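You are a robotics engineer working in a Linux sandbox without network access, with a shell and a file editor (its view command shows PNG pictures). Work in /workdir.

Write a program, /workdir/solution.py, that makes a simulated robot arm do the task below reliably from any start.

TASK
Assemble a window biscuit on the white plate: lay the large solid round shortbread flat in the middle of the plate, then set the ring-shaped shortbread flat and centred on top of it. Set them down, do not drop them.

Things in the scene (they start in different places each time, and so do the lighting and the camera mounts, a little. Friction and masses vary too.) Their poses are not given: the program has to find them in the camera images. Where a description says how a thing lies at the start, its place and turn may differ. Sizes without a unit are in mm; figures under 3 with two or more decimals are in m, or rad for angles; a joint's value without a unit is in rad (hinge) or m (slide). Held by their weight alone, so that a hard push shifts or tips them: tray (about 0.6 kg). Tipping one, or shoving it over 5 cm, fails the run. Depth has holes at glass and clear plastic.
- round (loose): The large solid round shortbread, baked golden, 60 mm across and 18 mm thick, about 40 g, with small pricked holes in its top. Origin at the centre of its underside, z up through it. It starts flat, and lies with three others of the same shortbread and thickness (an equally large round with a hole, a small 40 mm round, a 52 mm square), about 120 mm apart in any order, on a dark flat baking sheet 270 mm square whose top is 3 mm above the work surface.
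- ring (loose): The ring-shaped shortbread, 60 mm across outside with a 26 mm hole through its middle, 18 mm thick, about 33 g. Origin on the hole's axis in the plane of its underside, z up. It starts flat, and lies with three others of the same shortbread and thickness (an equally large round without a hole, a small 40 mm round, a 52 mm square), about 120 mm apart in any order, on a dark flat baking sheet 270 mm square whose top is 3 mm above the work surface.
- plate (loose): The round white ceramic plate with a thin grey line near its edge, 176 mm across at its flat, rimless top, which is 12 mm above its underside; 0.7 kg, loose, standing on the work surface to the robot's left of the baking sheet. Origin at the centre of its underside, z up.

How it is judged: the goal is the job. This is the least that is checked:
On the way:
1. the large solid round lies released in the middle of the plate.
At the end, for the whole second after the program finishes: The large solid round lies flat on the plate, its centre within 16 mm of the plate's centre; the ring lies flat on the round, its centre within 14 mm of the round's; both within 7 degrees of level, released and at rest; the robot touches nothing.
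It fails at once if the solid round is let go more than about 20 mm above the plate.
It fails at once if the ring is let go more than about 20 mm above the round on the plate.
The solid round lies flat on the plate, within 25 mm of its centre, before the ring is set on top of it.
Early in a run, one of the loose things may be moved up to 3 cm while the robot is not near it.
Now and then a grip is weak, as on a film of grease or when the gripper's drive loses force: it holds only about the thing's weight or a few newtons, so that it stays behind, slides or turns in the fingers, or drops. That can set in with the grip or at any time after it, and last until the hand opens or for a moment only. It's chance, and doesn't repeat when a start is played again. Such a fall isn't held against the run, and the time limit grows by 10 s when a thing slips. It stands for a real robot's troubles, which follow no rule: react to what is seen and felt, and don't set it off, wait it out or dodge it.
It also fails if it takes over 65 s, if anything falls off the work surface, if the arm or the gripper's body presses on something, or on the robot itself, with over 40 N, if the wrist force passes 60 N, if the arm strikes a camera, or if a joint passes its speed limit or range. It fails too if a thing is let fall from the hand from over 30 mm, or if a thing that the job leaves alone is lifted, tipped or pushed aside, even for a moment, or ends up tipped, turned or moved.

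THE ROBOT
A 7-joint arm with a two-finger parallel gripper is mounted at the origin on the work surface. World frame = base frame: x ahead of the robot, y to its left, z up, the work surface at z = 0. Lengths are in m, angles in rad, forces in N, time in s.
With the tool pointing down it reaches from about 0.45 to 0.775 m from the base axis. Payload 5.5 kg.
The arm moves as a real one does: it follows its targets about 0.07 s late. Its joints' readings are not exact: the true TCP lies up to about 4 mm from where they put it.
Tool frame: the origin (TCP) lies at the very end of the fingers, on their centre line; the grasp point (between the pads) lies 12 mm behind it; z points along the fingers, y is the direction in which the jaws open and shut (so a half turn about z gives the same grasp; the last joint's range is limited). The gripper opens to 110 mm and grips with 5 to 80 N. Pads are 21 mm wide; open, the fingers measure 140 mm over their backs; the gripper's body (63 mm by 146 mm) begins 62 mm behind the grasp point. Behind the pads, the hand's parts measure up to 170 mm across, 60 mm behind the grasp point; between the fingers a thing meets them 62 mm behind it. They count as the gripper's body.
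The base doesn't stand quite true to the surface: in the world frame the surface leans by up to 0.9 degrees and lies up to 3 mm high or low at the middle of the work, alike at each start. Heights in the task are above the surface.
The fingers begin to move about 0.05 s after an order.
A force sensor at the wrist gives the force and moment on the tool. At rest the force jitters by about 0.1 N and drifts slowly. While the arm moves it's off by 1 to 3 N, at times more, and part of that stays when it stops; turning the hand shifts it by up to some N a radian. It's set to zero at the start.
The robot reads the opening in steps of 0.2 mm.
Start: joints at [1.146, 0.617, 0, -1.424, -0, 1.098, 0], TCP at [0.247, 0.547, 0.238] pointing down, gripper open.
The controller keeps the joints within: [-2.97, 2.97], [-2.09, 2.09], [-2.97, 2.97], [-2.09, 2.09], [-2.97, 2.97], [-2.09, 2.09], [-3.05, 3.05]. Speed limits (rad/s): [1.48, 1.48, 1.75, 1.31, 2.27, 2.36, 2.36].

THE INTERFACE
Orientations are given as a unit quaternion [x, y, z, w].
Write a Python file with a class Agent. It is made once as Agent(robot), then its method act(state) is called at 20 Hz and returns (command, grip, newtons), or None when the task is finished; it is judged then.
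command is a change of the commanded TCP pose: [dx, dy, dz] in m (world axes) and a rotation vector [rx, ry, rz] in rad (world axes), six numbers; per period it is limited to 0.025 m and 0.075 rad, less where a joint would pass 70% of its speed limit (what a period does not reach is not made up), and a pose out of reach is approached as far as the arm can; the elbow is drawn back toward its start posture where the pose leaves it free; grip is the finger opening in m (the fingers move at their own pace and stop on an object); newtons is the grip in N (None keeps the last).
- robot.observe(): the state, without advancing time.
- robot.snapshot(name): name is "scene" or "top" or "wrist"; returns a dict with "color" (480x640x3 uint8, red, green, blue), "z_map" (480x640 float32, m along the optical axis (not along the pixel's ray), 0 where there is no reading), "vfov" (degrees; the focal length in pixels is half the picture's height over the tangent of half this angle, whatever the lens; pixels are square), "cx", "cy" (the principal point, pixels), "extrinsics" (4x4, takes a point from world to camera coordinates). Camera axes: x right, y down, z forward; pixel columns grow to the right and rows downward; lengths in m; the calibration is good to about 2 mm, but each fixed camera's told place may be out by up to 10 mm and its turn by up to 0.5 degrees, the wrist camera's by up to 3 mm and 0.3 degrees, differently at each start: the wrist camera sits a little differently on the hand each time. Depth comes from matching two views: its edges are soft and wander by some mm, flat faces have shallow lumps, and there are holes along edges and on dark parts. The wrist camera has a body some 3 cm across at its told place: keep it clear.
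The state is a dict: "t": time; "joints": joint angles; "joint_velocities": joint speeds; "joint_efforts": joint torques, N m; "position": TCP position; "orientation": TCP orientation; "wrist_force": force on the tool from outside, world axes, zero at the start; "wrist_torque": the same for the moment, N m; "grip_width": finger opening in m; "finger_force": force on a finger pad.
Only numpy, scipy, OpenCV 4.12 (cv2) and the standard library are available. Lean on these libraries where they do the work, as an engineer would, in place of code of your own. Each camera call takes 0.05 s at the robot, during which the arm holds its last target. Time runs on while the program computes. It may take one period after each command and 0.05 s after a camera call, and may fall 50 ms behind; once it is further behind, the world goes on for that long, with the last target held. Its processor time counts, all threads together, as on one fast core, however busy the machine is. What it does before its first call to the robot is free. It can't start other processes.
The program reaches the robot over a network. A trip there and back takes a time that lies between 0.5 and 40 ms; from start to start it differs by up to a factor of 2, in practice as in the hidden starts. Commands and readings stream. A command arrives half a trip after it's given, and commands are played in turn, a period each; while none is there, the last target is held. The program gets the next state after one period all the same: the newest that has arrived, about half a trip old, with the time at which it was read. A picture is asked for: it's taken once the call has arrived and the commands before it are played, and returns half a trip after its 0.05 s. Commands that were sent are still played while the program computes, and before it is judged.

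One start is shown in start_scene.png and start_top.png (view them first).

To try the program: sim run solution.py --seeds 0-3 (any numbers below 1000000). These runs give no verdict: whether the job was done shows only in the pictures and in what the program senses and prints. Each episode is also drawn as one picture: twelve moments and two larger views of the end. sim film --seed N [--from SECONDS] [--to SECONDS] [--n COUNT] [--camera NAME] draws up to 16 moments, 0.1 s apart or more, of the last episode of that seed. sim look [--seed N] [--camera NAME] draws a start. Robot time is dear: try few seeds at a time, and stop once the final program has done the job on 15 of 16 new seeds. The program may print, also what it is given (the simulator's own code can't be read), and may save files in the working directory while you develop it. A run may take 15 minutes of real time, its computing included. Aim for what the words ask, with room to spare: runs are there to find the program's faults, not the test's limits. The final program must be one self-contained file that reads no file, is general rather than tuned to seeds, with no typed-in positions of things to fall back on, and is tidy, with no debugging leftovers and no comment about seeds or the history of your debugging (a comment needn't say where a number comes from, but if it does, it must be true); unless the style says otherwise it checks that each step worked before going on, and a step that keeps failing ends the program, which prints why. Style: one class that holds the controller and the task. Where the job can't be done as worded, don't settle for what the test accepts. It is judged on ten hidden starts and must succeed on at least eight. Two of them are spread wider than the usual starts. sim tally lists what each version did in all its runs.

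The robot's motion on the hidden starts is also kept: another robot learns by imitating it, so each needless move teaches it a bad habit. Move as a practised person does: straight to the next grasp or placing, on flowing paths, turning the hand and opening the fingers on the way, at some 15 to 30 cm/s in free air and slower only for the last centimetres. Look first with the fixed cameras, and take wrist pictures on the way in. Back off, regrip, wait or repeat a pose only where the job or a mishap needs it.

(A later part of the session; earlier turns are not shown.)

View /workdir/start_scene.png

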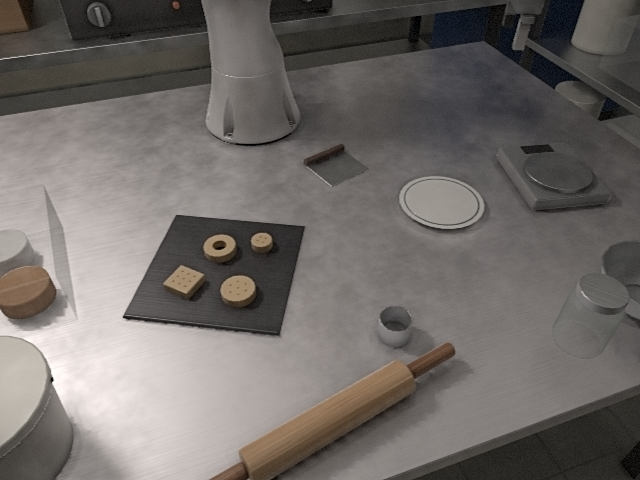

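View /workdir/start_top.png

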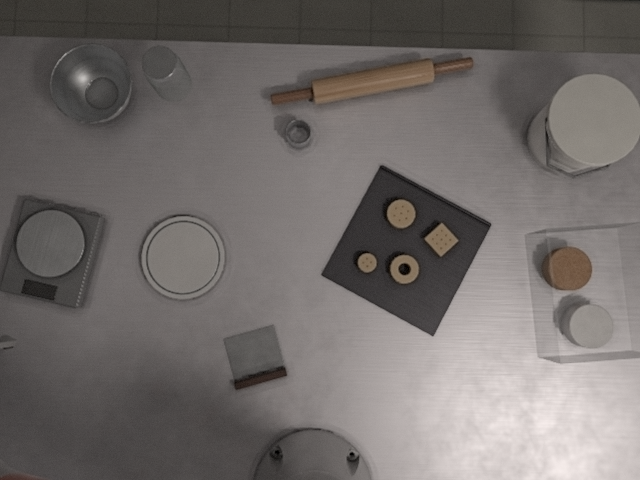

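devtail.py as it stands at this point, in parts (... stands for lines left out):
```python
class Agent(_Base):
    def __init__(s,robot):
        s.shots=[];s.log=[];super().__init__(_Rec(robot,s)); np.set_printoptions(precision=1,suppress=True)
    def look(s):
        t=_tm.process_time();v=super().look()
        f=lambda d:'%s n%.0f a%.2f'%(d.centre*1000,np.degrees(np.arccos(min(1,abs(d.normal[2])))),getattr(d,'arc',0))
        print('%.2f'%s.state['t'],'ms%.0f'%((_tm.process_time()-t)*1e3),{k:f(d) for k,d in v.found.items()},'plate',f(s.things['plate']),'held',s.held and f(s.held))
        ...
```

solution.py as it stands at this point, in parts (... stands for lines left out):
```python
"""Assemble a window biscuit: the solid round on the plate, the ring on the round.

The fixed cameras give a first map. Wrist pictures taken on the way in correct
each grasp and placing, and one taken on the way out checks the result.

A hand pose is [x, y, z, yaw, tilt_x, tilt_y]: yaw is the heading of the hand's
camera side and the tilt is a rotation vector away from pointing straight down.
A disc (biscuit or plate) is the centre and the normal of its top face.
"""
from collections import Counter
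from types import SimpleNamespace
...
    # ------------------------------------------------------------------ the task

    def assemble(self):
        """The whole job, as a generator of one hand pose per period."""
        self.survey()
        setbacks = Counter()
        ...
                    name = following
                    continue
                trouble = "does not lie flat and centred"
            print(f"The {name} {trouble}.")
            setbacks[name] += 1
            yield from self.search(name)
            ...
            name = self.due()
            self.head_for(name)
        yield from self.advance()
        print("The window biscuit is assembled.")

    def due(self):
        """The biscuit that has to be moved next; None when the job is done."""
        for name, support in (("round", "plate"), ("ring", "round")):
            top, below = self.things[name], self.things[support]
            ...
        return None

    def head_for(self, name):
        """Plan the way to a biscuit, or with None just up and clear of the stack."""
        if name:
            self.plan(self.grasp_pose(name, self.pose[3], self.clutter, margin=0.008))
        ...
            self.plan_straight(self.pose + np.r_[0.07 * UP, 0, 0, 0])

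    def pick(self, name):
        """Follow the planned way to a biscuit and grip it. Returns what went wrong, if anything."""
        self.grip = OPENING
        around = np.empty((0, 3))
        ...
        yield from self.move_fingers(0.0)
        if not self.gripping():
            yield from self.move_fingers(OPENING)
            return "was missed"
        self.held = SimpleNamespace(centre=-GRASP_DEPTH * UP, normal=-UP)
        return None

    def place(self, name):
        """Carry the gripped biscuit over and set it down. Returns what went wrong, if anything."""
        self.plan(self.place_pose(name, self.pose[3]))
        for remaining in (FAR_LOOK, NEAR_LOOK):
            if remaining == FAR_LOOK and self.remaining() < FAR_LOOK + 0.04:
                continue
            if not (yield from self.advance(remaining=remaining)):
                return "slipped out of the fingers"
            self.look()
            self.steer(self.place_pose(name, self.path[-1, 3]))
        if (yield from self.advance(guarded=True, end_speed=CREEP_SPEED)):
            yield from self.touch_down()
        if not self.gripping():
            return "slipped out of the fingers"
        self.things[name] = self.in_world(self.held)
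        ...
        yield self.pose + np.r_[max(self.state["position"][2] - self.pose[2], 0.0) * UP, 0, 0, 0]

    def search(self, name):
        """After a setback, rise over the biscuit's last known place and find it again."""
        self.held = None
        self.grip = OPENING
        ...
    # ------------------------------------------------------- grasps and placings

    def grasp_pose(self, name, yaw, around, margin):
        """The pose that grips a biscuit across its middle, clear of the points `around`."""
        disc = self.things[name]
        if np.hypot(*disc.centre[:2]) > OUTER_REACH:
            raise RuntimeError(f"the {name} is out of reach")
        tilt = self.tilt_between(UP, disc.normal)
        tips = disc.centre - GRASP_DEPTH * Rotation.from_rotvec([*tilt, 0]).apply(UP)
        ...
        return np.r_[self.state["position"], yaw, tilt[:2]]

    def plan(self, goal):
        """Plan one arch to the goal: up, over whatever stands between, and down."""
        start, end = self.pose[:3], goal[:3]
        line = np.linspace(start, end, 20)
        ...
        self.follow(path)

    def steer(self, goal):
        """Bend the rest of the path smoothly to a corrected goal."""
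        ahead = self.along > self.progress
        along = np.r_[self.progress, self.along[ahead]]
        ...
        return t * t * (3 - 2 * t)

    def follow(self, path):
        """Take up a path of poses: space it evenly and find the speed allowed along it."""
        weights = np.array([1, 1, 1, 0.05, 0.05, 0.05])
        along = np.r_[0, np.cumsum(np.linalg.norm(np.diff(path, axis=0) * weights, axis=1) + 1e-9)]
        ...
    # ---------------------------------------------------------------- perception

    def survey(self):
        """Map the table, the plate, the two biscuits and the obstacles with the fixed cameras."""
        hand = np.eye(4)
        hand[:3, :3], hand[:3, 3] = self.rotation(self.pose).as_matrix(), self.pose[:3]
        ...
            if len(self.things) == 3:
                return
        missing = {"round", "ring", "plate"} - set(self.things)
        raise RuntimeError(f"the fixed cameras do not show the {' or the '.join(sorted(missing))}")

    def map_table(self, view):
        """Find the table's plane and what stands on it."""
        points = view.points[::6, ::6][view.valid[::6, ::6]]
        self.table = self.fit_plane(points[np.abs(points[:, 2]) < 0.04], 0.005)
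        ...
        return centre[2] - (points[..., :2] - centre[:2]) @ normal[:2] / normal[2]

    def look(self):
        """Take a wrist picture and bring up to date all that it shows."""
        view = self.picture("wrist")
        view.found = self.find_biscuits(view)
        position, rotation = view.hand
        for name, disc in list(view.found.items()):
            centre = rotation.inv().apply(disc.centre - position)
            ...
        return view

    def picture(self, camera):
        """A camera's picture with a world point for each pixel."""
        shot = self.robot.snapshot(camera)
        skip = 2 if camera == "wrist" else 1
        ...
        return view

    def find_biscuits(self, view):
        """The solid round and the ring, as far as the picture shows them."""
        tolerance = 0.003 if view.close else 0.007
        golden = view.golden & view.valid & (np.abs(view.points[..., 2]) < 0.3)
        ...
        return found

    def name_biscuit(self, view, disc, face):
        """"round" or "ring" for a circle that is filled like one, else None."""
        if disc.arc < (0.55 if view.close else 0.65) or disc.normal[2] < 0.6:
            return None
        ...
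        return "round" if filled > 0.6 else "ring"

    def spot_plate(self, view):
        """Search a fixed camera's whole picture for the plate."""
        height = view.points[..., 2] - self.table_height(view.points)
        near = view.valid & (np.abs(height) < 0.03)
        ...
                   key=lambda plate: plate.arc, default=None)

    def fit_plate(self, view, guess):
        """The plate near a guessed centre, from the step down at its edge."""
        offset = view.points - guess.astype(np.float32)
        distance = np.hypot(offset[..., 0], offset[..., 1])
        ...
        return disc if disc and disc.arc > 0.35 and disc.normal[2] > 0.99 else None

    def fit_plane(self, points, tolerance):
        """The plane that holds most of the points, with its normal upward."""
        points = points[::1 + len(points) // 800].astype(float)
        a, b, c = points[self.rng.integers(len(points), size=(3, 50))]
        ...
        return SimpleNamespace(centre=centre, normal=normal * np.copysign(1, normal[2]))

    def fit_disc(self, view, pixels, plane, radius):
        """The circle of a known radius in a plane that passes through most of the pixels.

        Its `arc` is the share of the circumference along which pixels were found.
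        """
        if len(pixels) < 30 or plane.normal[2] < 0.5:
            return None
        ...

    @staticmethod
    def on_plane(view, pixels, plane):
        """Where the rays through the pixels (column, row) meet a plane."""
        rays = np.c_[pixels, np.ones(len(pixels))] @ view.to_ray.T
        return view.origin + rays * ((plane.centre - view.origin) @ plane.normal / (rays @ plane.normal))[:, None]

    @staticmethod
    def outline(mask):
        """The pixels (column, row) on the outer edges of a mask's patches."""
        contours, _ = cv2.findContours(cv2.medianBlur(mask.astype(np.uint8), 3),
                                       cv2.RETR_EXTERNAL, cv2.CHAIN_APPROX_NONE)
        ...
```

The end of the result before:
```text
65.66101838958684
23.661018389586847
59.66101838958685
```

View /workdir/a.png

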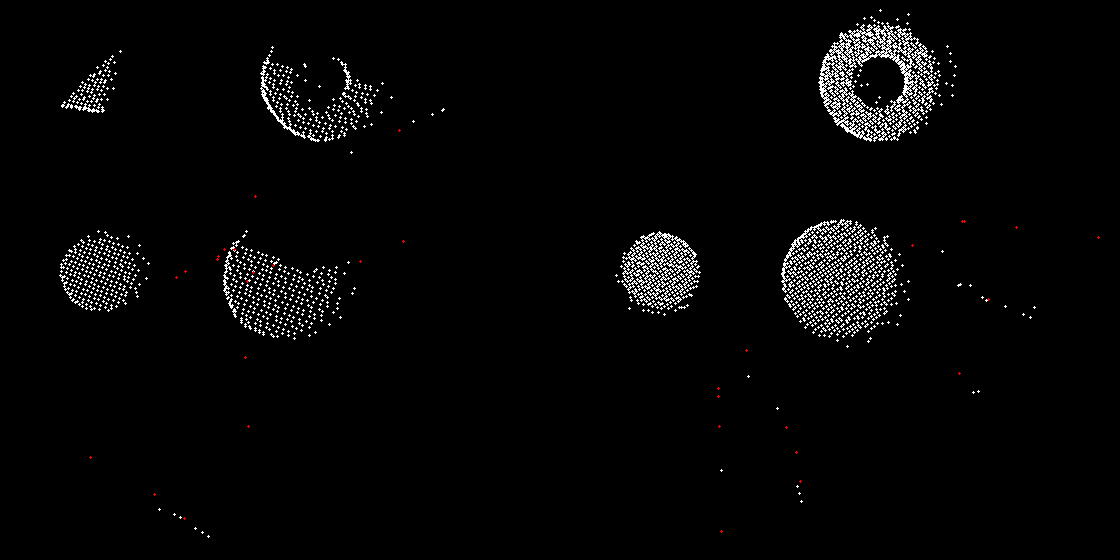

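```bash
cd /workdir; cat > solution.py <<'E'
"""Assemble a window biscuit: the solid round on the plate, the ring on the round.

The fixed cameras give a first map. Wrist pictures taken on the way in correct
each grasp and placing, and one taken on the way out checks the result.

A hand pose is [x, y, z, yaw, tilt_x, tilt_y]: yaw is the heading of the hand's
camera side and the tilt is a rotation vector away from pointing straight down.
A disc (biscuit or plate) is the centre and the normal of its top face.
"""
from collections import Counter
from types import SimpleNamespace

import cv2
import numpy as np
from scipy.ndimage import gaussian_filter1d
from scipy.spatial.transform import Rotation

# The things. Lengths are in m throughout.
BISCUIT_RADIUS = 0.030
BISCUIT_THICKNESS = 0.018
PLATE_RADIUS = 0.088
PLATE_HEIGHT = 0.012
SUPPORT = {"round": "plate", "ring": "round"}
GOLDEN = 0.075              # least (red - blue) / (red + green + blue) of shortbread
GLASS_HEIGHT = 0.15         # assumed for clear things, which give no depth

# The robot.
PERIOD = 0.05
UP = np.array([0.0, 0.0, 1.0])
DOWN = Rotation.from_rotvec([0.0, np.pi, 0.0])
SHOULDER, UPPER_ARM, FOREARM, HAND = 0.36, 0.42, 0.40, 0.284
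JOINT_SPEEDS = 0.58 * np.array([1.48, 1.48, 1.31, 2.36, 2.36])    # joints 1, 2, 4, 6, 7
INNER_REACH, OUTER_REACH = 0.45, 0.80
MAX_TWIST = np.radians(125)     # of the yaw from the arm's own heading
MAX_TILT = np.radians(20)
PAD_HALF_WIDTH = 0.0105

# Grasping and placing.
OPENING = 0.084
GRIP_FORCE = 18.0
GRASP_DEPTH = 0.013         # fingertips below the biscuit's top
BUMP_FORCE = 6.0
CENTRED = 0.008
LEVEL = np.radians(5)
MAX_TRIES = 4               # for each biscuit

# Paths.
SPEED = 0.28
TURN_SPEED = 1.1
ACCELERATION = 0.7
GRASP_SPEED, LANDING_SPEED = 0.025, 0.006     # at the very end of a path
PATH_STEP = 0.002
UPRIGHT = 0.020             # a path leaves and reaches a biscuit vertically for this far
CARRY_HEIGHT = 0.075
FAR_LOOK, NEAR_LOOK = 0.14, 0.055     # path left when the wrist pictures are taken


class Agent:
    def __init__(self, robot):
        self.robot = robot
        self.rng = np.random.default_rng(0)
        self.state = None
        self.things = {}        # "round", "ring", "plate": the disc as last seen
        self.held = None        # the gripped biscuit's name, and its disc in the tool frame
        self.table = None       # the work surface's plane
        self.clutter = None     # points on low things
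        self.tall = None        # points on things that stand higher than a biscuit
        self.mount = None       # takes the tool frame to the wrist camera's
        self.pose = None        # commanded hand pose
        self.grip = None        # commanded opening
        self.path = None        # hand poses ...
        self.along = None       # ... their distances from the path's start ...
        self.allowed = None     # ... and the speed allowed at each
        self.progress = 0.0
        self.speed = 0.0
        self.steps = self.assemble()

    def act(self, state):
        self.state = state
        if self.pose is None:
            self.pose, self.grip = self.measured_pose(), state["grip_width"]
        try:
            target = next(self.steps)
        except StopIteration:
            return None
        except RuntimeError as reason:
            print(f"Stopped: {reason}.")
            return None
        turn = self.rotation(target) * self.rotation(self.pose).inv()
        command = np.r_[target[:3] - self.pose[:3], turn.as_rotvec()]
        self.pose = target
        return command, self.grip, GRIP_FORCE

    # ------------------------------------------------------------------ the task

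    def assemble(self):
        """The whole job, as a generator of one hand pose per period."""
        self.survey()
        failures = Counter()
        name = "round"
        self.head_for(name)
        while name:
            trouble = (yield from self.pick(name)) or (yield from self.place(name))
            if not trouble:
                following = "ring" if name == "round" else None
                self.head_for(following)
                yield from self.advance(travelled=0.05)
                if name in self.look().found and self.due() == following:
                    name = following
                    continue
                trouble = "was not seen lying flat and centred"
            print(f"The {name} {trouble}.")
            failures[name] += 1
            yield from self.search(name)
            if self.due() == name and failures[name] >= MAX_TRIES:
                raise RuntimeError(f"{MAX_TRIES} tries failed; at the last the {name} {trouble}")
            name = self.due()
            self.head_for(name)
        yield from self.advance()
        print("The window biscuit is assembled.")

    def due(self):
        """The biscuit that has to be moved next; None when the job is done."""
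        for name, support in SUPPORT.items():
            top, below = self.things[name], self.things[support]
            offset = top.centre - below.centre
            if (np.hypot(*offset[:2]) > CENTRED or abs(offset[2] - BISCUIT_THICKNESS) > 0.005
                    or top.normal @ below.normal < np.cos(LEVEL)):
                return name
        return None

    def head_for(self, name):
        """Plan the way to a biscuit, or with None just up and clear of the stack."""
        if name:
            self.plan(self.grasp_pose(name, self.pose[3], self.clutter, room=0.016))
        else:
            clear = self.things["ring"].centre[2] + 0.05
            self.plan_straight(np.r_[self.pose[:2], max(clear, self.pose[2]), self.pose[3:]])

    def looks_needed(self, name):
        """Where on the way in to take pictures: early too, if only a fixed camera saw the thing."""
        early = not self.things[name].close and self.remaining() > FAR_LOOK
        return (FAR_LOOK, NEAR_LOOK) if early else (NEAR_LOOK,)

    def pick(self, name):
        """Follow the planned way to a biscuit and grip it. Returns what went wrong, if anything."""
        self.grip = OPENING
        around = np.empty((0, 3))
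        for remaining in self.looks_needed(name):
            yield from self.advance(remaining=remaining)
            view = self.look()
            if name in view.found:
                around = np.vstack([around, self.ground_points(view)])
                self.steer(self.grasp_pose(name, self.path[-1, 3], around, room=0.008))
        if name not in view.found:
            return "was not where it had been seen"
        if not (yield from self.descend(GRASP_SPEED)):
            return "could not be reached: the fingers met something"
        yield from self.move_fingers(0.0)
        if not self.gripping():
            yield from self.move_fingers(OPENING)
            return "was missed"
        self.held = SimpleNamespace(name=name, centre=-GRASP_DEPTH * UP, normal=-UP)
        return None

    def place(self, name):
        """Carry the gripped biscuit over and set it down. Returns what went wrong, if anything."""
        self.plan(self.place_pose(self.pose[3]))
        for remaining in self.looks_needed("plate"):
            yield from self.advance(remaining=remaining)
            if self.dropped():
                break
            self.look()
            self.steer(self.place_pose(self.path[-1, 3]))
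        if not self.things["plate"].close and not self.dropped():
            print("The wrist camera did not find the plate; going by the fixed camera.")
        yield from self.descend(LANDING_SPEED)
        self.things[name] = self.held_in_world()
        dropped, self.held = self.dropped(), None
        if dropped:
            return "slipped out of the fingers"
        yield from self.move_fingers(OPENING)
        return None

    def search(self, name):
        """After a setback, rise over the biscuit's last known place and find it again."""
        self.grip = OPENING
        yield from self.brake()
        spot = self.things[name].centre
        for height in (0.10, 0.22):
            self.plan_straight(np.r_[spot[:2], self.table_height(spot) + height, self.pose[3], 0, 0])
            yield from self.advance()
            if name in self.look(lost=name).found:
                return
            for camera in ("scene", "top"):
                found = self.find_biscuits(self.picture(camera))
                if name in found:
                    self.things[name] = found[name]
                    return
        raise RuntimeError(f"no camera shows the {name} lying anywhere within reach")

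    # ------------------------------------------------------- grasps and placings

    def grasp_pose(self, name, yaw, around, room):
        """The pose that grips a biscuit across its middle, clear of the points `around`."""
        disc = self.things[name]
        if not INNER_REACH - 0.05 < np.hypot(*disc.centre[:2]) < OUTER_REACH:
            raise RuntimeError(f"the {name} is out of reach")
        tilt = self.tilt_between(UP, disc.normal) if disc.close else np.zeros(2)
        pose = np.r_[disc.centre - GRASP_DEPTH * disc.normal, yaw, tilt]
        apart = np.linalg.norm(np.cross(around - disc.centre, disc.normal), axis=1) > BISCUIT_RADIUS + 0.010
        pose[3] = self.best_yaw(pose, np.vstack([around[apart], self.tall]), room)
        return pose

    def place_pose(self, yaw):
        """The pose at which the gripped biscuit, level and centred, just touches its support."""
        support = self.things[SUPPORT[self.held.name]].centre
        top = support + BISCUIT_THICKNESS * UP
        pose = np.r_[top - GRASP_DEPTH * UP, yaw, 0, 0]
        pose[3] = self.best_yaw(pose, self.tall, room=0.008)
        pose[4:] = self.tilt_between(self.rotation(pose).apply(self.held.normal), UP)
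        rotation = self.rotation(pose)
        normal = rotation.apply(self.held.normal)
        # A biscuit that still hangs askew touches with its lowest edge first.
        top[2] = support[2] + BISCUIT_THICKNESS * normal[2] + BISCUIT_RADIUS * np.hypot(*normal[:2])
        pose[:3] = top - rotation.apply(self.held.centre)
        pose[2] = max(pose[2], support[2] + 0.001 + PAD_HALF_WIDTH * np.sin(np.hypot(*pose[4:])))
        return pose

    def best_yaw(self, pose, points, room):
        """The yaw nearest the pose's own that leaves `room` between the hand and the points."""
        points = Rotation.from_rotvec([*pose[4:], 0]).inv().apply(points - pose[:3])
        distance = np.hypot(points[:, 0], points[:, 1])
        yaws = pose[3] + np.radians(np.arange(-180, 180, 6))
        yaws = yaws[np.abs(yaws - np.arctan2(pose[1], pose[0])) <= MAX_TWIST]
        cost = np.abs(yaws - pose[3])
        finger = OPENING / 2 + 0.0075
        # The fingers, the body and the camera: centre, half sizes, height above the tips, room.
        for x, y, half_x, half_y, height, wanted in (
                (0, finger, PAD_HALF_WIDTH, 0.0075, 0, room),
                (0, -finger, PAD_HALF_WIDTH, 0.0075, 0, room),
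                (0, 0, 0.032, 0.085, 0.055, room + 0.02),
                (0.074, 0.020, 0.015, 0.015, 0.10, room + 0.02)):
            near = points[(points[:, 2] > height) & (distance < np.hypot(x + half_x, abs(y) + half_y) + wanted)]
            if len(near) < 4:
                continue
            near = near[::1 + len(near) // 600]
            turned = (near[:, 0] + 1j * near[:, 1]) * np.exp(-1j * yaws)[:, None]
            gaps = np.hypot(np.maximum(np.abs(turned.real - x) - half_x, 0),
                            np.maximum(np.abs(turned.imag - y) - half_y, 0))
            gap = np.partition(gaps, 3, axis=1)[:, 3]       # a few stray points do not count
            cost += 12 * np.maximum(1 - gap / wanted, 0) ** 2
        return yaws[np.argmin(cost)]

    @staticmethod
    def tilt_between(start, end):
        """The tilt that takes one near-vertical direction toward another; none if it is slight."""
        axis = np.cross(start, end)[:2]
        angle = np.arccos(np.clip(start @ end, -1, 1))
        return axis / np.linalg.norm(axis) * min(angle, MAX_TILT) if angle > LEVEL else np.zeros(2)

    def move_fingers(self, opening):
        """Open or close on the spot, until the fingers are clear of the biscuit or have stopped."""
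        self.grip = opening
        for _ in range(30):
            before = self.state["grip_width"]
            yield self.pose
            width = self.state["grip_width"]
            if opening:
                done = width > 2 * BISCUIT_RADIUS + 0.008
            else:
                done = width < OPENING - 0.006 and (
                    abs(width - before) < 0.0005 or self.state["finger_force"] > GRIP_FORCE / 2)
            if done:
                if np.linalg.norm(self.state["position"] - self.pose[:3]) > 0.002:
                    self.pose = self.measured_pose()        # the arm could not follow all the way
                return
        raise RuntimeError("the fingers do not move")

    def gripping(self):
        return abs(self.state["grip_width"] - 2 * BISCUIT_RADIUS) < 0.008

    def dropped(self):
        return self.held is not None and not self.gripping()

    def held_in_world(self):
        rotation = Rotation.from_quat(self.state["orientation"])
        return SimpleNamespace(centre=self.state["position"] + rotation.apply(self.held.centre),
                               normal=rotation.apply(self.held.normal), close=True)

    # -------------------------------------------------------------------- motion

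    @staticmethod
    def rotation(pose):
        return Rotation.from_rotvec([*pose[4:], 0]) * Rotation.from_rotvec(pose[3] * UP) * DOWN

    def measured_pose(self):
        position = self.state["position"]
        rotation = Rotation.from_quat(self.state["orientation"]) * DOWN.inv()
        side = rotation.apply([1, 0, 0])
        heading = np.arctan2(position[1], position[0])
        yaw = heading + np.angle(complex(*side[:2]) * np.exp(-1j * heading))
        tilt = (rotation * Rotation.from_rotvec(-yaw * UP)).as_rotvec()
        return np.r_[position, yaw, tilt[:2]]

    def plan(self, goal):
        """Plan one arch to the goal: up, over whatever stands between, and down."""
        start, end = self.pose[:3], goal[:3]
        line = np.linspace(start[:2], end[:2], 20)
        line *= np.maximum(INNER_REACH / np.linalg.norm(line, axis=1), 1)[:, None]
        beside = np.linalg.norm(self.tall[:, None, :2] - line, axis=2).min(axis=1) < 0.075
        height = max(self.table_height(end) + CARRY_HEIGHT, end[2] + 0.05,
                     np.max(self.tall[beside, 2] + 0.03, initial=0))
        over_start = np.r_[start[:2], max(height, start[2])]
        over_end = np.r_[end[:2], height + 0.25 * (over_start[2] - height)]
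        middle = (over_start + over_end) / 2
        middle[:2] *= 1 + 1.3 * max(INNER_REACH / np.hypot(*middle[:2]) - 1, 0)     # bow around the base

        def toward_middle(corner):
            return corner + (middle - corner) * min(1, 0.11 / (np.linalg.norm(middle - corner) + 1e-9))

        def curve(a, b, c):
            t = np.linspace(0, 1, 30)[:, None]
            return (1 - t) ** 2 * a + 2 * t * (1 - t) * b + t ** 2 * c

        leave, arrive = toward_middle(over_start), toward_middle(over_end)
        lifted = np.r_[start[:2], min(start[2] + UPRIGHT, over_start[2])]
        points = np.vstack([start, curve(lifted, over_start, leave), curve(leave, middle, arrive),
                            curve(arrive, over_end, end + UPRIGHT * UP), end])
        along = np.r_[0, np.cumsum(np.linalg.norm(np.diff(points, axis=0), axis=1))]
        turned = self.ease(along, lifted[2] - start[2], along[-1] - min(NEAR_LOOK, 0.4 * along[-1]))
        self.follow(np.c_[points, self.pose[3:] + turned[:, None] * (goal[3:] - self.pose[3:])])

    def plan_straight(self, goal):
        """Plan a direct move, which rises before it goes sideways."""
        t = np.linspace(0, 1, 30)
        path = self.pose + t[:, None] ** 3 * (goal - self.pose)
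        path[:, 2] = self.pose[2] + t * (goal[2] - self.pose[2])
        self.follow(path)

    def steer(self, goal):
        """Bend the rest of the path smoothly to a corrected goal."""
        ahead = self.along > self.progress
        along = np.r_[self.progress, self.along[ahead]]
        path = np.vstack([self.pose, self.path[ahead]])
        share = np.tile(self.ease(along, along[0], along[-1] - UPRIGHT)[:, None], 6)
        if goal[2] < path[-1, 2]:
            share[:, 2] = self.ease(along, along[0], along[-1])
        self.follow(path + share * (goal - path[-1]))

    @staticmethod
    def ease(x, start, end):
        t = np.clip((x - start) / max(end - start, 1e-6), 0, 1)
        return t * t * (3 - 2 * t)

    def follow(self, path):
        """Take up a path of poses: space it evenly and find the speed allowed along it."""
        weights = np.array([1, 1, 1, 0.05, 0.05, 0.05])
        along = np.r_[0, np.cumsum(np.linalg.norm(np.diff(path, axis=0) * weights, axis=1) + 1e-9)]
        self.along = np.linspace(0, along[-1], 3 + int(along[-1] / PATH_STEP))
        self.path = np.column_stack([np.interp(self.along, along, column) for column in path.T])
        self.progress = 0.0

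        def rate(values):
            return np.gradient(values, self.along[1], axis=0)

        tangent = rate(self.path)
        bend = np.linalg.norm(rate(gaussian_filter1d(tangent[:, :3], 2, axis=0, mode="nearest")), axis=1)
        self.allowed = 1 / np.max([
            np.full(len(bend), 1 / SPEED),
            np.sqrt(bend / (1.5 * ACCELERATION)),
            np.linalg.norm(tangent[:, 3:], axis=1) / TURN_SPEED,
            np.max(np.abs(rate(self.joint_angles(self.path))) / JOINT_SPEEDS, axis=1)], axis=0)

    @staticmethod
    def joint_angles(path):
        """Joints 1, 2, 4, 6 and 7 with the elbow up, roughly, for pacing a path."""
        wrist = path[:, :3] + HAND * Rotation.from_rotvec(np.c_[path[:, 4:], np.zeros(len(path))]).apply(UP)
        heading = np.arctan2(wrist[:, 1], wrist[:, 0])
        out, up = np.hypot(wrist[:, 0], wrist[:, 1]), wrist[:, 2] - SHOULDER
        elbow = np.arccos(np.clip((out ** 2 + up ** 2 - UPPER_ARM ** 2 - FOREARM ** 2)
                                  / (2 * UPPER_ARM * FOREARM), -1, 1))
        shoulder = np.arctan2(out, up) - np.arctan2(FOREARM * np.sin(elbow),
                                                    UPPER_ARM + FOREARM * np.cos(elbow))
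        return np.column_stack([heading, shoulder, elbow, shoulder + elbow, heading - path[:, 3]])

    def remaining(self):
        return self.along[-1] - self.progress

    def step(self):
        """The pose one period further along the path."""
        self.progress = min(self.progress + self.speed * PERIOD, self.along[-1])
        return np.array([np.interp(self.progress, self.along, column) for column in self.path.T])

    def pace(self, end_speed):
        """Set the speed for the next period: as high as the bends ahead and the path's end allow."""
        distance = self.along - self.progress
        braking = np.sqrt(self.allowed ** 2 + 2 * ACCELERATION * np.maximum(distance - self.speed * PERIOD, 0))
        self.speed = min(self.speed + ACCELERATION * PERIOD, braking[distance > 0].min(),
                         end_speed + 5 * self.remaining(), np.sqrt(2 * ACCELERATION * self.remaining()))

    def advance(self, remaining=0.0, travelled=np.inf):
        """Go on through free air, to a point of the path or until the biscuit is dropped."""
        while self.remaining() > remaining and self.progress < travelled and not self.dropped():
            self.pace(GRASP_SPEED)
            yield self.step()

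    def descend(self, end_speed):
        """Go down the rest of the path. False if cut short by a contact or a dropped biscuit."""
        free = self.state["wrist_force"][2]
        while self.remaining() > 0:
            if self.dropped():
                return False
            if self.state["wrist_force"][2] - free > BUMP_FORCE:
                # Stop where the hand is. A contact lasts; the sensor's error in motion does not.
                stop, goal = self.measured_pose(), self.path[-1]
                self.speed = 0.0
                for _ in range(4):
                    yield stop
                if self.state["wrist_force"][2] - free > BUMP_FORCE / 2:
                    return False
                free = self.state["wrist_force"][2]
                self.follow(np.array([stop, goal]))
            self.pace(end_speed)
            yield self.step()
        self.speed = 0.0
        return True

    def brake(self):
        while self.speed > 2 * ACCELERATION * PERIOD:
            self.speed -= 2 * ACCELERATION * PERIOD
            yield self.step()
        self.speed = 0.0

    # ---------------------------------------------------------------- perception

    def survey(self):
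        """Map the table, the plate, the two biscuits and the obstacles with the fixed cameras."""
        hand = np.eye(4)
        hand[:3, :3], hand[:3, 3] = self.rotation(self.pose).as_matrix(), self.pose[:3]
        self.mount = self.robot.snapshot("wrist")["extrinsics"] @ hand
        for camera in ("top", "scene", "top"):
            view = self.picture(camera)
            if camera == "top":
                self.map_table(view)
            for name, disc in {**self.find_biscuits(view), "plate": self.spot_plate(view)}.items():
                if disc:
                    self.things.setdefault(name, disc)
            missing = {"round", "ring", "plate"} - set(self.things)
            if not missing:
                return
        raise RuntimeError(f"the fixed cameras do not show the {' or the '.join(sorted(missing))}")

    def map_table(self, view):
        """Find the table's plane and what stands on it."""
        self.table = self.fit_table(view)
        points = view.points[::2, ::2][view.valid[::2, ::2]]
        height = points[:, 2] - self.table_height(points)
        self.clutter = points[(height > 0.009) & (height < 0.035)]
        glass = self.opened(~view.valid & (view.grey > 0.5 * np.median(view.grey)), 15)
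        glass = self.on_plane(view, 3 * np.argwhere(glass[::3, ::3])[:, ::-1], self.table)
        self.tall = np.vstack([points[(height > 0.029) & (height < 0.2)][::2], glass + GLASS_HEIGHT * UP])

    def fit_table(self, view):
        points = view.points[::6, ::6][view.valid[::6, ::6]]
        return self.fit_plane(points[np.abs(points[:, 2]) < 0.04], 0.005)

    def table_height(self, points):
        centre, normal = self.table.centre, self.table.normal
        return centre[2] - (points[..., :2] - centre[:2]) @ normal[:2] / normal[2]

    def look(self, lost=None):
        """Take a wrist picture and bring up to date all that it shows.

        Only the biscuit named `lost` is believed to be far from where it was.
        """
        view = self.picture("wrist")
        plate = self.fit_plate(view, self.things["plate"].centre)
        if plate:
            # A round that lies on the plate goes with it, even where the ring hides it.
            lying = self.things["round"]
            if np.linalg.norm(lying.centre - self.things["plate"].centre) < PLATE_RADIUS:
                lying.centre = lying.centre + plate.centre - self.things["plate"].centre
            self.things["plate"] = plate
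        to_tool = np.linalg.inv(view.hand)
        view.found = {}
        for name, disc in self.find_biscuits(view).items():
            if self.held and name == self.held.name:
                centre = to_tool[:3, :3] @ disc.centre + to_tool[:3, 3]
                if np.linalg.norm(centre) < BISCUIT_RADIUS:
                    self.held.centre, self.held.normal = centre, to_tool[:3, :3] @ disc.normal
            elif name == lost or np.linalg.norm(disc.centre - self.things[name].centre) < 0.065:
                view.found[name] = self.things[name] = disc
        return view

    @staticmethod
    def ground_points(view):
        """A wrist picture's points below the hand, without the stray ones along edges."""
        steps = cv2.morphologyEx(view.depth, cv2.MORPH_GRADIENT, np.ones((3, 3)))
        points = view.points[::2, ::2][(view.valid & (steps < 0.006))[::2, ::2]]
        return points[points[:, 2] < view.hand[2, 3] - 0.02]

    def picture(self, camera):
        """A camera's picture with a world point for each pixel."""
        shot = self.robot.snapshot(camera)
        close = camera == "wrist"
        skip = 2 if close else 1
        depth = np.ascontiguousarray(shot["z_map"][::skip, ::skip])
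        color = np.ascontiguousarray(shot["color"][::skip, ::skip])
        focal = len(depth) / 2 / np.tan(np.radians(shot["vfov"]) / 2)
        lens = np.array([[focal, 0, shot["cx"] / skip], [0, focal, shot["cy"] / skip], [0, 0, 1]])
        frame = np.linalg.inv(shot["extrinsics"])
        to_ray = frame[:3, :3] @ np.linalg.inv(lens)
        rows, columns = np.indices(depth.shape, dtype=np.float32)
        points = cv2.transform(cv2.merge([columns * depth, rows * depth, depth]), np.c_[to_ray, frame[:3, 3]])
        red, green, blue = cv2.split(cv2.blur(color, (3, 3)).astype(np.float32))
        return SimpleNamespace(
            close=close, depth=depth, valid=depth > 0, points=points,
            grey=cv2.cvtColor(color, cv2.COLOR_RGB2GRAY),
            golden=red - blue > GOLDEN * (red + green + blue + 10),
            focal=focal, origin=frame[:3, 3], to_ray=to_ray, hand=frame @ self.mount if close else None)

    def find_biscuits(self, view):
        """The solid round and the ring, as far as the picture shows them."""
        tolerance, wander = (0.003, 3) if view.close else (0.007, 5)
        golden = view.golden & view.valid & (np.abs(view.points[..., 2]) < 0.3)
        _, labels, stats, _ = cv2.connectedComponentsWithStats(golden.astype(np.uint8))
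        found = {}
        for label in np.nonzero(stats[1:, cv2.CC_STAT_AREA] > 150)[0] + 1:
            blob = labels == label
            pixel_area = (np.median(view.depth[blob]) / view.focal) ** 2
            for _ in range(3):      # biscuits that touch or are stacked share a blob
                points = view.points[blob]
                if not 0.0007 < len(points) * pixel_area < 0.014:
                    break
                plane = self.fit_plane(points, tolerance / 2)
                used = np.zeros_like(blob)
                used[blob] = np.abs((points - plane.centre) @ plane.normal) < tolerance
                # Depth edges wander and colour bleeds, but brightness has a sharp edge.
                face = cv2.dilate(used.astype(np.uint8), np.ones((wander, wander))) > 0
                face &= view.golden & (view.grey > 0.7 * np.median(view.grey[used]))
                disc = self.fit_disc(view, self.outline(face), plane, BISCUIT_RADIUS)
                name = self.name_biscuit(view, disc, face) if disc else None
                if name:
                    if name not in found or disc.arc > found[name].arc:
                        found[name] = disc
                    used[blob] = np.linalg.norm(points - disc.centre, axis=1) < BISCUIT_RADIUS + 0.007
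                blob = self.opened(blob & ~used, 5)
        return found

    def name_biscuit(self, view, disc, face):
        """"round" or "ring" for a circle that is filled like one, else None."""
        if disc.arc < (0.55 if view.close else 0.7):
            return None
        if not view.close and (np.hypot(*disc.centre[:2]) > OUTER_REACH + 0.02
                               or not -0.01 < disc.centre[2] - self.table_height(disc.centre) < 0.08):
            return None
        radii = np.linalg.norm(self.on_plane(view, np.argwhere(face)[:, ::-1], disc) - disc.centre, axis=1)
        if disc.arc < 0.7 and np.mean(radii > BISCUIT_RADIUS + 0.003) > 0.01:
            return None     # the square's corners stick out of the circle
        middle = np.sum(radii < 0.008) / 0.008 ** 2
        rim = np.sum((radii > 0.017) & (radii < 0.026)) / (0.026 ** 2 - 0.017 ** 2)
        return "round" if middle > 0.6 * rim else "ring"

    def spot_plate(self, view):
        """Search a fixed camera's whole picture for the plate."""
        table = self.fit_table(view)
        height = (view.points - table.centre) @ table.normal
        raised = view.valid & (np.abs(height - PLATE_HEIGHT) < 0.006) & ~view.golden
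        raised = self.opened(cv2.medianBlur(raised.astype(np.uint8), 5), 21)
        count, labels = cv2.connectedComponents(raised.astype(np.uint8))
        plates = [self.fit_plate(view, np.median(view.points[(labels == label) & view.valid], axis=0))
                  for label in range(1, count)]
        return max((plate for plate in plates if plate and plate.arc > 0.5),
                   key=lambda plate: plate.arc, default=None)

    def fit_plate(self, view, guess):
        """The plate near a guessed centre, from the step down at its edge."""
        offset = view.points - guess.astype(np.float32)
        distance = np.hypot(offset[..., 0], offset[..., 1])
        inner = view.valid & ~view.golden & (distance < 0.07) & (np.abs(offset[..., 2]) < 0.03)
        if inner.sum() < 500:
            return None
        plane = self.fit_plane(view.points[inner], 0.002 if view.close else 0.004)
        height = (view.points - plane.centre.astype(np.float32)) @ plane.normal.astype(np.float32)
        near = view.valid & (distance < 0.16)
        below = self.opened(near & (height < -PLATE_HEIGHT / 2), 3)
        edge = self.outline(near & (np.abs(height) < PLATE_HEIGHT / 2))
        edge = edge[cv2.dilate(below.astype(np.uint8), np.ones((5, 5)))[edge[:, 1], edge[:, 0]] > 0]
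        disc = self.fit_disc(view, edge, plane, PLATE_RADIUS)
        return disc if disc and disc.arc > 0.35 and disc.normal[2] > 0.99 else None

    def fit_plane(self, points, tolerance):
        """The plane that holds most of the points, with its normal upward."""
        points = points[::1 + len(points) // 800].astype(float)
        a, b, c = points[self.rng.integers(len(points), size=(3, 50))]
        normals = np.cross(b - a, c - a)
        lengths = np.linalg.norm(normals, axis=1)
        normals /= lengths[:, None] + 1e-12
        inside = np.abs(normals @ points.T - np.sum(normals * a, axis=1)[:, None]) < tolerance
        inside = inside[np.argmax(inside.sum(axis=1) * (lengths > 1e-7))]
        for _ in range(3):
            centre = points[inside].mean(axis=0)
            normal = np.linalg.svd(points[inside] - centre, full_matrices=False)[2][-1]
            inside = np.abs((points - centre) @ normal) < tolerance
        return SimpleNamespace(centre=centre, normal=normal * np.copysign(1, normal[2]))

    def fit_disc(self, view, pixels, plane, radius):
        """The circle of a known radius in a plane that passes through most of the pixels.

        Its `arc` is the share of the circumference along which pixels were found.
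        """
        if len(pixels) < 30 or plane.normal[2] < 0.6:
            return None
        u = np.cross([0, 1, 0], plane.normal)
        u /= np.linalg.norm(u)
        v = np.cross(plane.normal, u)
        offsets = self.on_plane(view, pixels[::1 + len(pixels) // 400], plane) - plane.centre
        points = offsets @ u + 1j * (offsets @ v)
        tolerance = 0.002 + 0.012 * radius
        a, b = points[self.rng.integers(len(points), size=(2, 200))]
        half = np.abs(b - a) / 2 + 1e-9
        centres = (a + b) / 2 + 0.5j * (b - a) / half * np.sqrt(np.maximum(radius ** 2 - half ** 2, 0))
        votes = np.sum(np.abs(np.abs(points - centres[:, None]) - radius) < tolerance, axis=1)
        centre = centres[np.argmax(votes)]
        for _ in range(4):
            spokes = points - centre
            spokes = spokes[np.abs(np.abs(spokes) - radius) < 1.5 * tolerance]
            directions = np.c_[spokes.real, spokes.imag] / np.abs(spokes)[:, None]
            centre += complex(*np.linalg.lstsq(directions, np.abs(spokes) - radius, rcond=None)[0])
        spokes = points - centre
        angles = np.angle(spokes[np.abs(np.abs(spokes) - radius) < tolerance])
        return SimpleNamespace(
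            centre=plane.centre + centre.real * u + centre.imag * v, normal=plane.normal,
            close=view.close, arc=np.mean(np.histogram(angles, 48, (-np.pi, np.pi))[0] > 0))

    @staticmethod
    def on_plane(view, pixels, plane):
        """Where the rays through the pixels (column, row) meet a plane."""
        rays = np.c_[pixels, np.ones(len(pixels))] @ view.to_ray.T
        lengths = (plane.centre - view.origin) @ plane.normal / (rays @ plane.normal)
        return view.origin + rays * lengths[:, None]

    @staticmethod
    def outline(mask):
        """The pixels (column, row) on the outer edges of a mask's patches."""
        contours, _ = cv2.findContours(cv2.medianBlur(mask.astype(np.uint8), 3),
                                       cv2.RETR_EXTERNAL, cv2.CHAIN_APPROX_NONE)
        return np.vstack([np.empty((0, 2), int), *(c[:, 0] for c in contours if len(c) > 20)])

    @staticmethod
    def opened(mask, size):
        return cv2.morphologyEx(mask.astype(np.uint8), cv2.MORPH_OPEN, np.ones((size, size))) > 0
E
sed -i 's/def look(s):/def look(s,lost=None):/; s/super().look()/super().look(lost)/; s/print(.%.2f.%s.state\[.t.\],/print("%.2f yaw%.0f"%(s.state["t"],np.degrees(s.path[-1,3])),/' devtail.py
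cat solution.py devtail.py > dev.py; sim run dev.py --seeds 1-6
```

```text
seed 1: ran (13.25 s, 0.1 s of it while the program computed)
  peaks (forces smoothed over 0.04 s; joint_speed as a share of its limit): {'wrist_N': 7.33, 'joint_speed': 0.45}
  printed:
    2.75 yaw66 ms25 {'ring': '[ 624.1 -115.4   24.6] n1 a0.73', 'round': '[525.4 -96.7  23. ] n1 a0.81'} plate [502.6 225.3  11.2] n1 a0.94 held None
    3.13 yaw66 ms25 {'ring': '[ 624.6 -116.    24.7] n1 a0.77', 'round': '[526.1 -97.1  23. ] n1 a1.00'} plate [502.6 225.3  11.2] n1 a0.94 held None
    5.02 yaw66 ms27 {} plate [532.5 207.5  14.2] n1 a0.60 held [ -0.2   2.8 -13. ] n1 a0.00
    5.40 yaw66 ms21 {} plate [531.2 205.4  13.8] n1 a0.71 held [ -0.3   2.6 -13. ] n1 a0.00
    6.73 yaw66 ms32 {'round': '[531.1 205.1  31.2] n1 a1.00'} plate [531.4 206.   13.8] n1 a0.81 held None
    7.92 yaw66 ms27 {'ring': '[ 625.9 -116.5   24.6] n1 a1.00'} plate [531.4 206.   13.8] n1 a0.81 held None
    10.20 yaw66 ms73 {'round': '[531.2 204.5  31.5] n1 a0.85'} plate [531.8 205.8  14. ] n1 a0.81 held [  0.    2.8 -13.2] n1 a0.00
    11.58 yaw66 ms28 {'ring': '[531.3 204.   49.4] n1 a1.00'} plate [531.6 206.5  13.9] n1 a0.90 held None
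    The window biscuit is assembled.
    saved 3
seed 2: ran (15.99 s, 0.07 s of it while the program computed)
  peaks (forces smoothed over 0.04 s; joint_speed as a share of its limit): {'wrist_N': 7.01, 'joint_speed': 0.43}
  printed:
    2.95 yaw66 ms26 {'round': '[ 566.5 -129.8   22.2] n1 a1.00'} plate [480.7 292.4  21.4] n1 a0.98 held None
    3.37 yaw66 ms16 {'round': '[ 566.3 -129.5   22.2] n1 a1.00'} plate [480.7 292.4  21.4] n1 a0.98 held None
    5.64 yaw66 ms22 {} plate [487.4 303.9  11.9] n1 a0.56 held [  0.4  -0.1 -13.3] n1 a0.00
    6.06 yaw66 ms28 {} plate [485.6 302.   11.6] n1 a0.77 held [  0.3  -0.1 -13.2] n1 a0.00
    7.42 yaw66 ms34 {'round': '[485.5 301.2  29. ] n1 a1.00'} plate [485.4 302.5  11.6] n1 a0.88 held None
    9.35 yaw66 ms39 {'ring': '[ 544.7 -310.1   22.9] n1 a0.56'} plate [485.4 302.5  11.6] n1 a0.88 held None
    9.77 yaw66 ms37 {'ring': '[ 545.7 -311.7   23.2] n1 a1.00'} plate [485.4 302.5  11.6] n1 a0.88 held None
    12.99 yaw66 ms55 {'round': '[486.  301.9  29.1] n1 a0.98'} plate [485.8 302.3  11.6] n1 a0.81 held [  0.2  -0.2 -13.3] n1 a0.00
    14.36 yaw66 ms22 {'ring': '[486.  301.2  47.2] n1 a1.00'} plate [485.6 302.6  11.6] n1 a0.90 held None
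    The window biscuit is assembled.
    saved 5
seed 3: ran (16.14 s, 0.06 s of it while the program computed)
  peaks (forces smoothed over 0.04 s; joint_speed as a share of its limit): {'wrist_N': 7.16, 'joint_speed': 0.58}
  printed:
    3.49 yaw66 ms33 {'round': '[ 674.7 -209.    25.7] n1 a1.00', 'ring': '[ 589.1 -281.1   24.3] n1 a1.00'} plate [404.7 227.6  18.9] n0 a0.94 held None
    3.92 yaw66 ms25 {'round': '[ 674.6 -209.4   25.9] n1 a1.00'} plate [404.7 227.6  18.9] n0 a0.94 held None
    6.45 yaw66 ms25 {} plate [424.2 231.5  12.7] n1 a0.58 held [  0.    0.2 -13.3] n1 a0.00
    6.83 yaw66 ms30 {} plate [423.4 229.3  12.4] n1 a0.75 held [  0.   -0.1 -13.3] n1 a0.00
    8.20 yaw66 ms23 {'round': '[423.4 228.6  30. ] n1 a1.00'} plate [423.1 229.7  12.3] n1 a0.79 held None
    10.18 yaw66 ms30 {'ring': '[ 588.6 -282.    25. ] n1 a1.00'} plate [423.1 229.7  12.3] n1 a0.79 held None
    13.17 yaw66 ms25 {'round': '[423.6 228.7  30.2] n1 a0.77'} plate [423.5 229.3  12.5] n1 a0.75 held [  0.2  -0.3 -11.1] n0 a0.00
    14.54 yaw66 ms21 {'ring': '[423.2 228.2  47.9] n1 a1.00'} plate [423.2 230.1  12.3] n1 a0.92 held None
    The window biscuit is assembled.
    saved 4
seed 4: ran (12.62 s, 0.05 s of it while the program computed)
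  peaks (forces smoothed over 0.04 s; joint_speed as a share of its limit): {'wrist_N': 6.99, 'joint_speed': 0.35}
  printed:
    2.77 yaw66 ms32 {'round': '[641.6  14.5  21.2] n1 a1.00', 'ring': '[639.1 -78.4  21. ] n1 a1.00'} plate [575.3 238.7  11.6] n1 a0.38 held None
    3.15 yaw66 ms29 {'round': '[641.5  14.4  21.2] n1 a0.92'} plate [575.3 238.7  11.6] n1 a0.38 held None
    4.97 yaw66 ms21 {} plate [573.6 237.   11.2] n1 a0.73 held [ -1.4   0.9 -13.2] n1 a0.00
    6.28 yaw66 ms29 {'round': '[573.6 235.8  28.8] n1 a1.00'} plate [573.2 237.1  11.1] n1 a0.73 held None
    7.40 yaw66 ms46 {'ring': '[639.5 -79.   21.5] n1 a1.00'} plate [573.2 237.1  11.1] n1 a0.73 held None
    9.62 yaw66 ms29 {'round': '[573.3 235.8  29. ] n1 a0.90'} plate [573.7 237.4  11.4] n1 a0.83 held [ -1.    1.1 -13.2] n1 a0.00
    10.99 yaw66 ms49 {'ring': '[573.7 234.8  46.7] n1 a1.00'} plate [573.6 237.8  11.2] n1 a0.85 held None
    The window biscuit is assembled.
    saved 2
seed 5: ran (14.67 s, 0.07 s of it while the program computed)
  peaks (forces smoothed over 0.04 s; joint_speed as a share of its limit): {'wrist_N': 15.5, 'joint_speed': 0.45}
  printed:
    3.17 yaw66 ms28 {'round': '[691.9 -96.9  22.6] n1 a1.00', 'ring': '[569.4 -92.9  20.3] n1 a0.73'} plate [559.4 262.4   8.9] n0 a0.77 held None
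    3.55 yaw66 ms33 {'round': '[692.  -97.2  22.8] n1 a1.00', 'ring': '[569.9 -93.2  20.5] n2 a0.73'} plate [559.4 262.4   8.9] n0 a0.77 held None
    6.08 yaw66 ms30 {} plate [532.9 280.4  11.3] n1 a0.48 held [ -0.  -0. -13.] n0 a0.00
    6.57 yaw66 ms22 {} plate [532.  278.2  11. ] n1 a0.73 held [ -0.  -0. -13.] n0 a0.00
    7.90 yaw66 ms20 {'round': '[532.1 277.9  28.6] n1 a0.85'} plate [531.5 278.3  10.9] n1 a0.75 held None
    9.23 yaw66 ms20 {'ring': '[568.5 -92.6  21. ] n1 a0.79'} plate [531.5 278.3  10.9] n1 a0.75 held None
    11.68 yaw66 ms36 {'round': '[532.2 277.4  28.7] n1 a0.83'} plate [531.9 278.3  11. ] n1 a0.77 held [ -0.  -0. -13.] n0 a0.00
    13.01 yaw66 ms20 {'ring': '[532.2 277.   46.6] n1 a0.81'} plate [531.6 278.5  10.9] n1 a0.81 held None
    The window biscuit is assembled.
    saved 6
seed 6: ran (12.63 s)
  peaks (forces smoothed over 0.04 s; joint_speed as a share of its limit): {'wrist_N': 7.18, 'joint_speed': 0.45}
  printed:
    2.44 yaw66 ms28 {'ring': '[549.6   0.4  23.9] n1 a1.00', 'round': '[449.3 -15.2  22.2] n1 a1.00'} plate [348.9 255.    8.2] n1 a1.00 held None
    2.83 yaw66 ms23 {'ring': '[549.3   0.4  24.1] n1 a1.00', 'round': '[449.3 -15.   22.5] n1 a1.00'} plate [348.9 255.    8.2] n1 a1.00 held None
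    4.66 yaw66 ms23 {} plate [375.4 256.3  12.6] n1 a0.67 held [ -0.4   0.  -13.2] n1 a0.00
    4.98 yaw66 ms23 {} plate [374.6 254.8  12.3] n1 a0.75 held [ -0.5  -0.1 -13.3] n1 a0.00
    6.32 yaw66 ms22 {'round': '[374.8 253.3  29.9] n1 a0.94'} plate [374.4 255.2  12.4] n1 a0.81 held None
    7.45 yaw66 ms30 {'ring': '[550.   1.  24.] n1 a1.00'} plate [374.4 255.2  12.4] n1 a0.81 held None
    9.58 yaw66 ms37 {'round': '[374.7 253.6  30. ] n1 a0.85'} plate [374.8 254.9  12.5] n1 a0.77 held [  0.   -0.4 -13.3] n0 a0.00
    10.97 yaw66 ms19 {'ring': '[374.2 252.7  48.1] n1 a0.94'} plate [374.5 255.6  12.4] n1 a0.90 held None
    The window biscuit is assembled.
    saved 7
seed 1 drawn, picture: /workdir/pics/film_12_1.png
seed 2 drawn, picture: /workdir/pics/film_12_2.png
seed 3 drawn, picture: /workdir/pics/film_12_3.png
seed 4 drawn, picture: /workdir/pics/film_12_4.png
seed 5 drawn, picture: /workdir/pics/film_12_5.png
seed 6 drawn, picture: /workdir/pics/film_12_6.png
6 run
```

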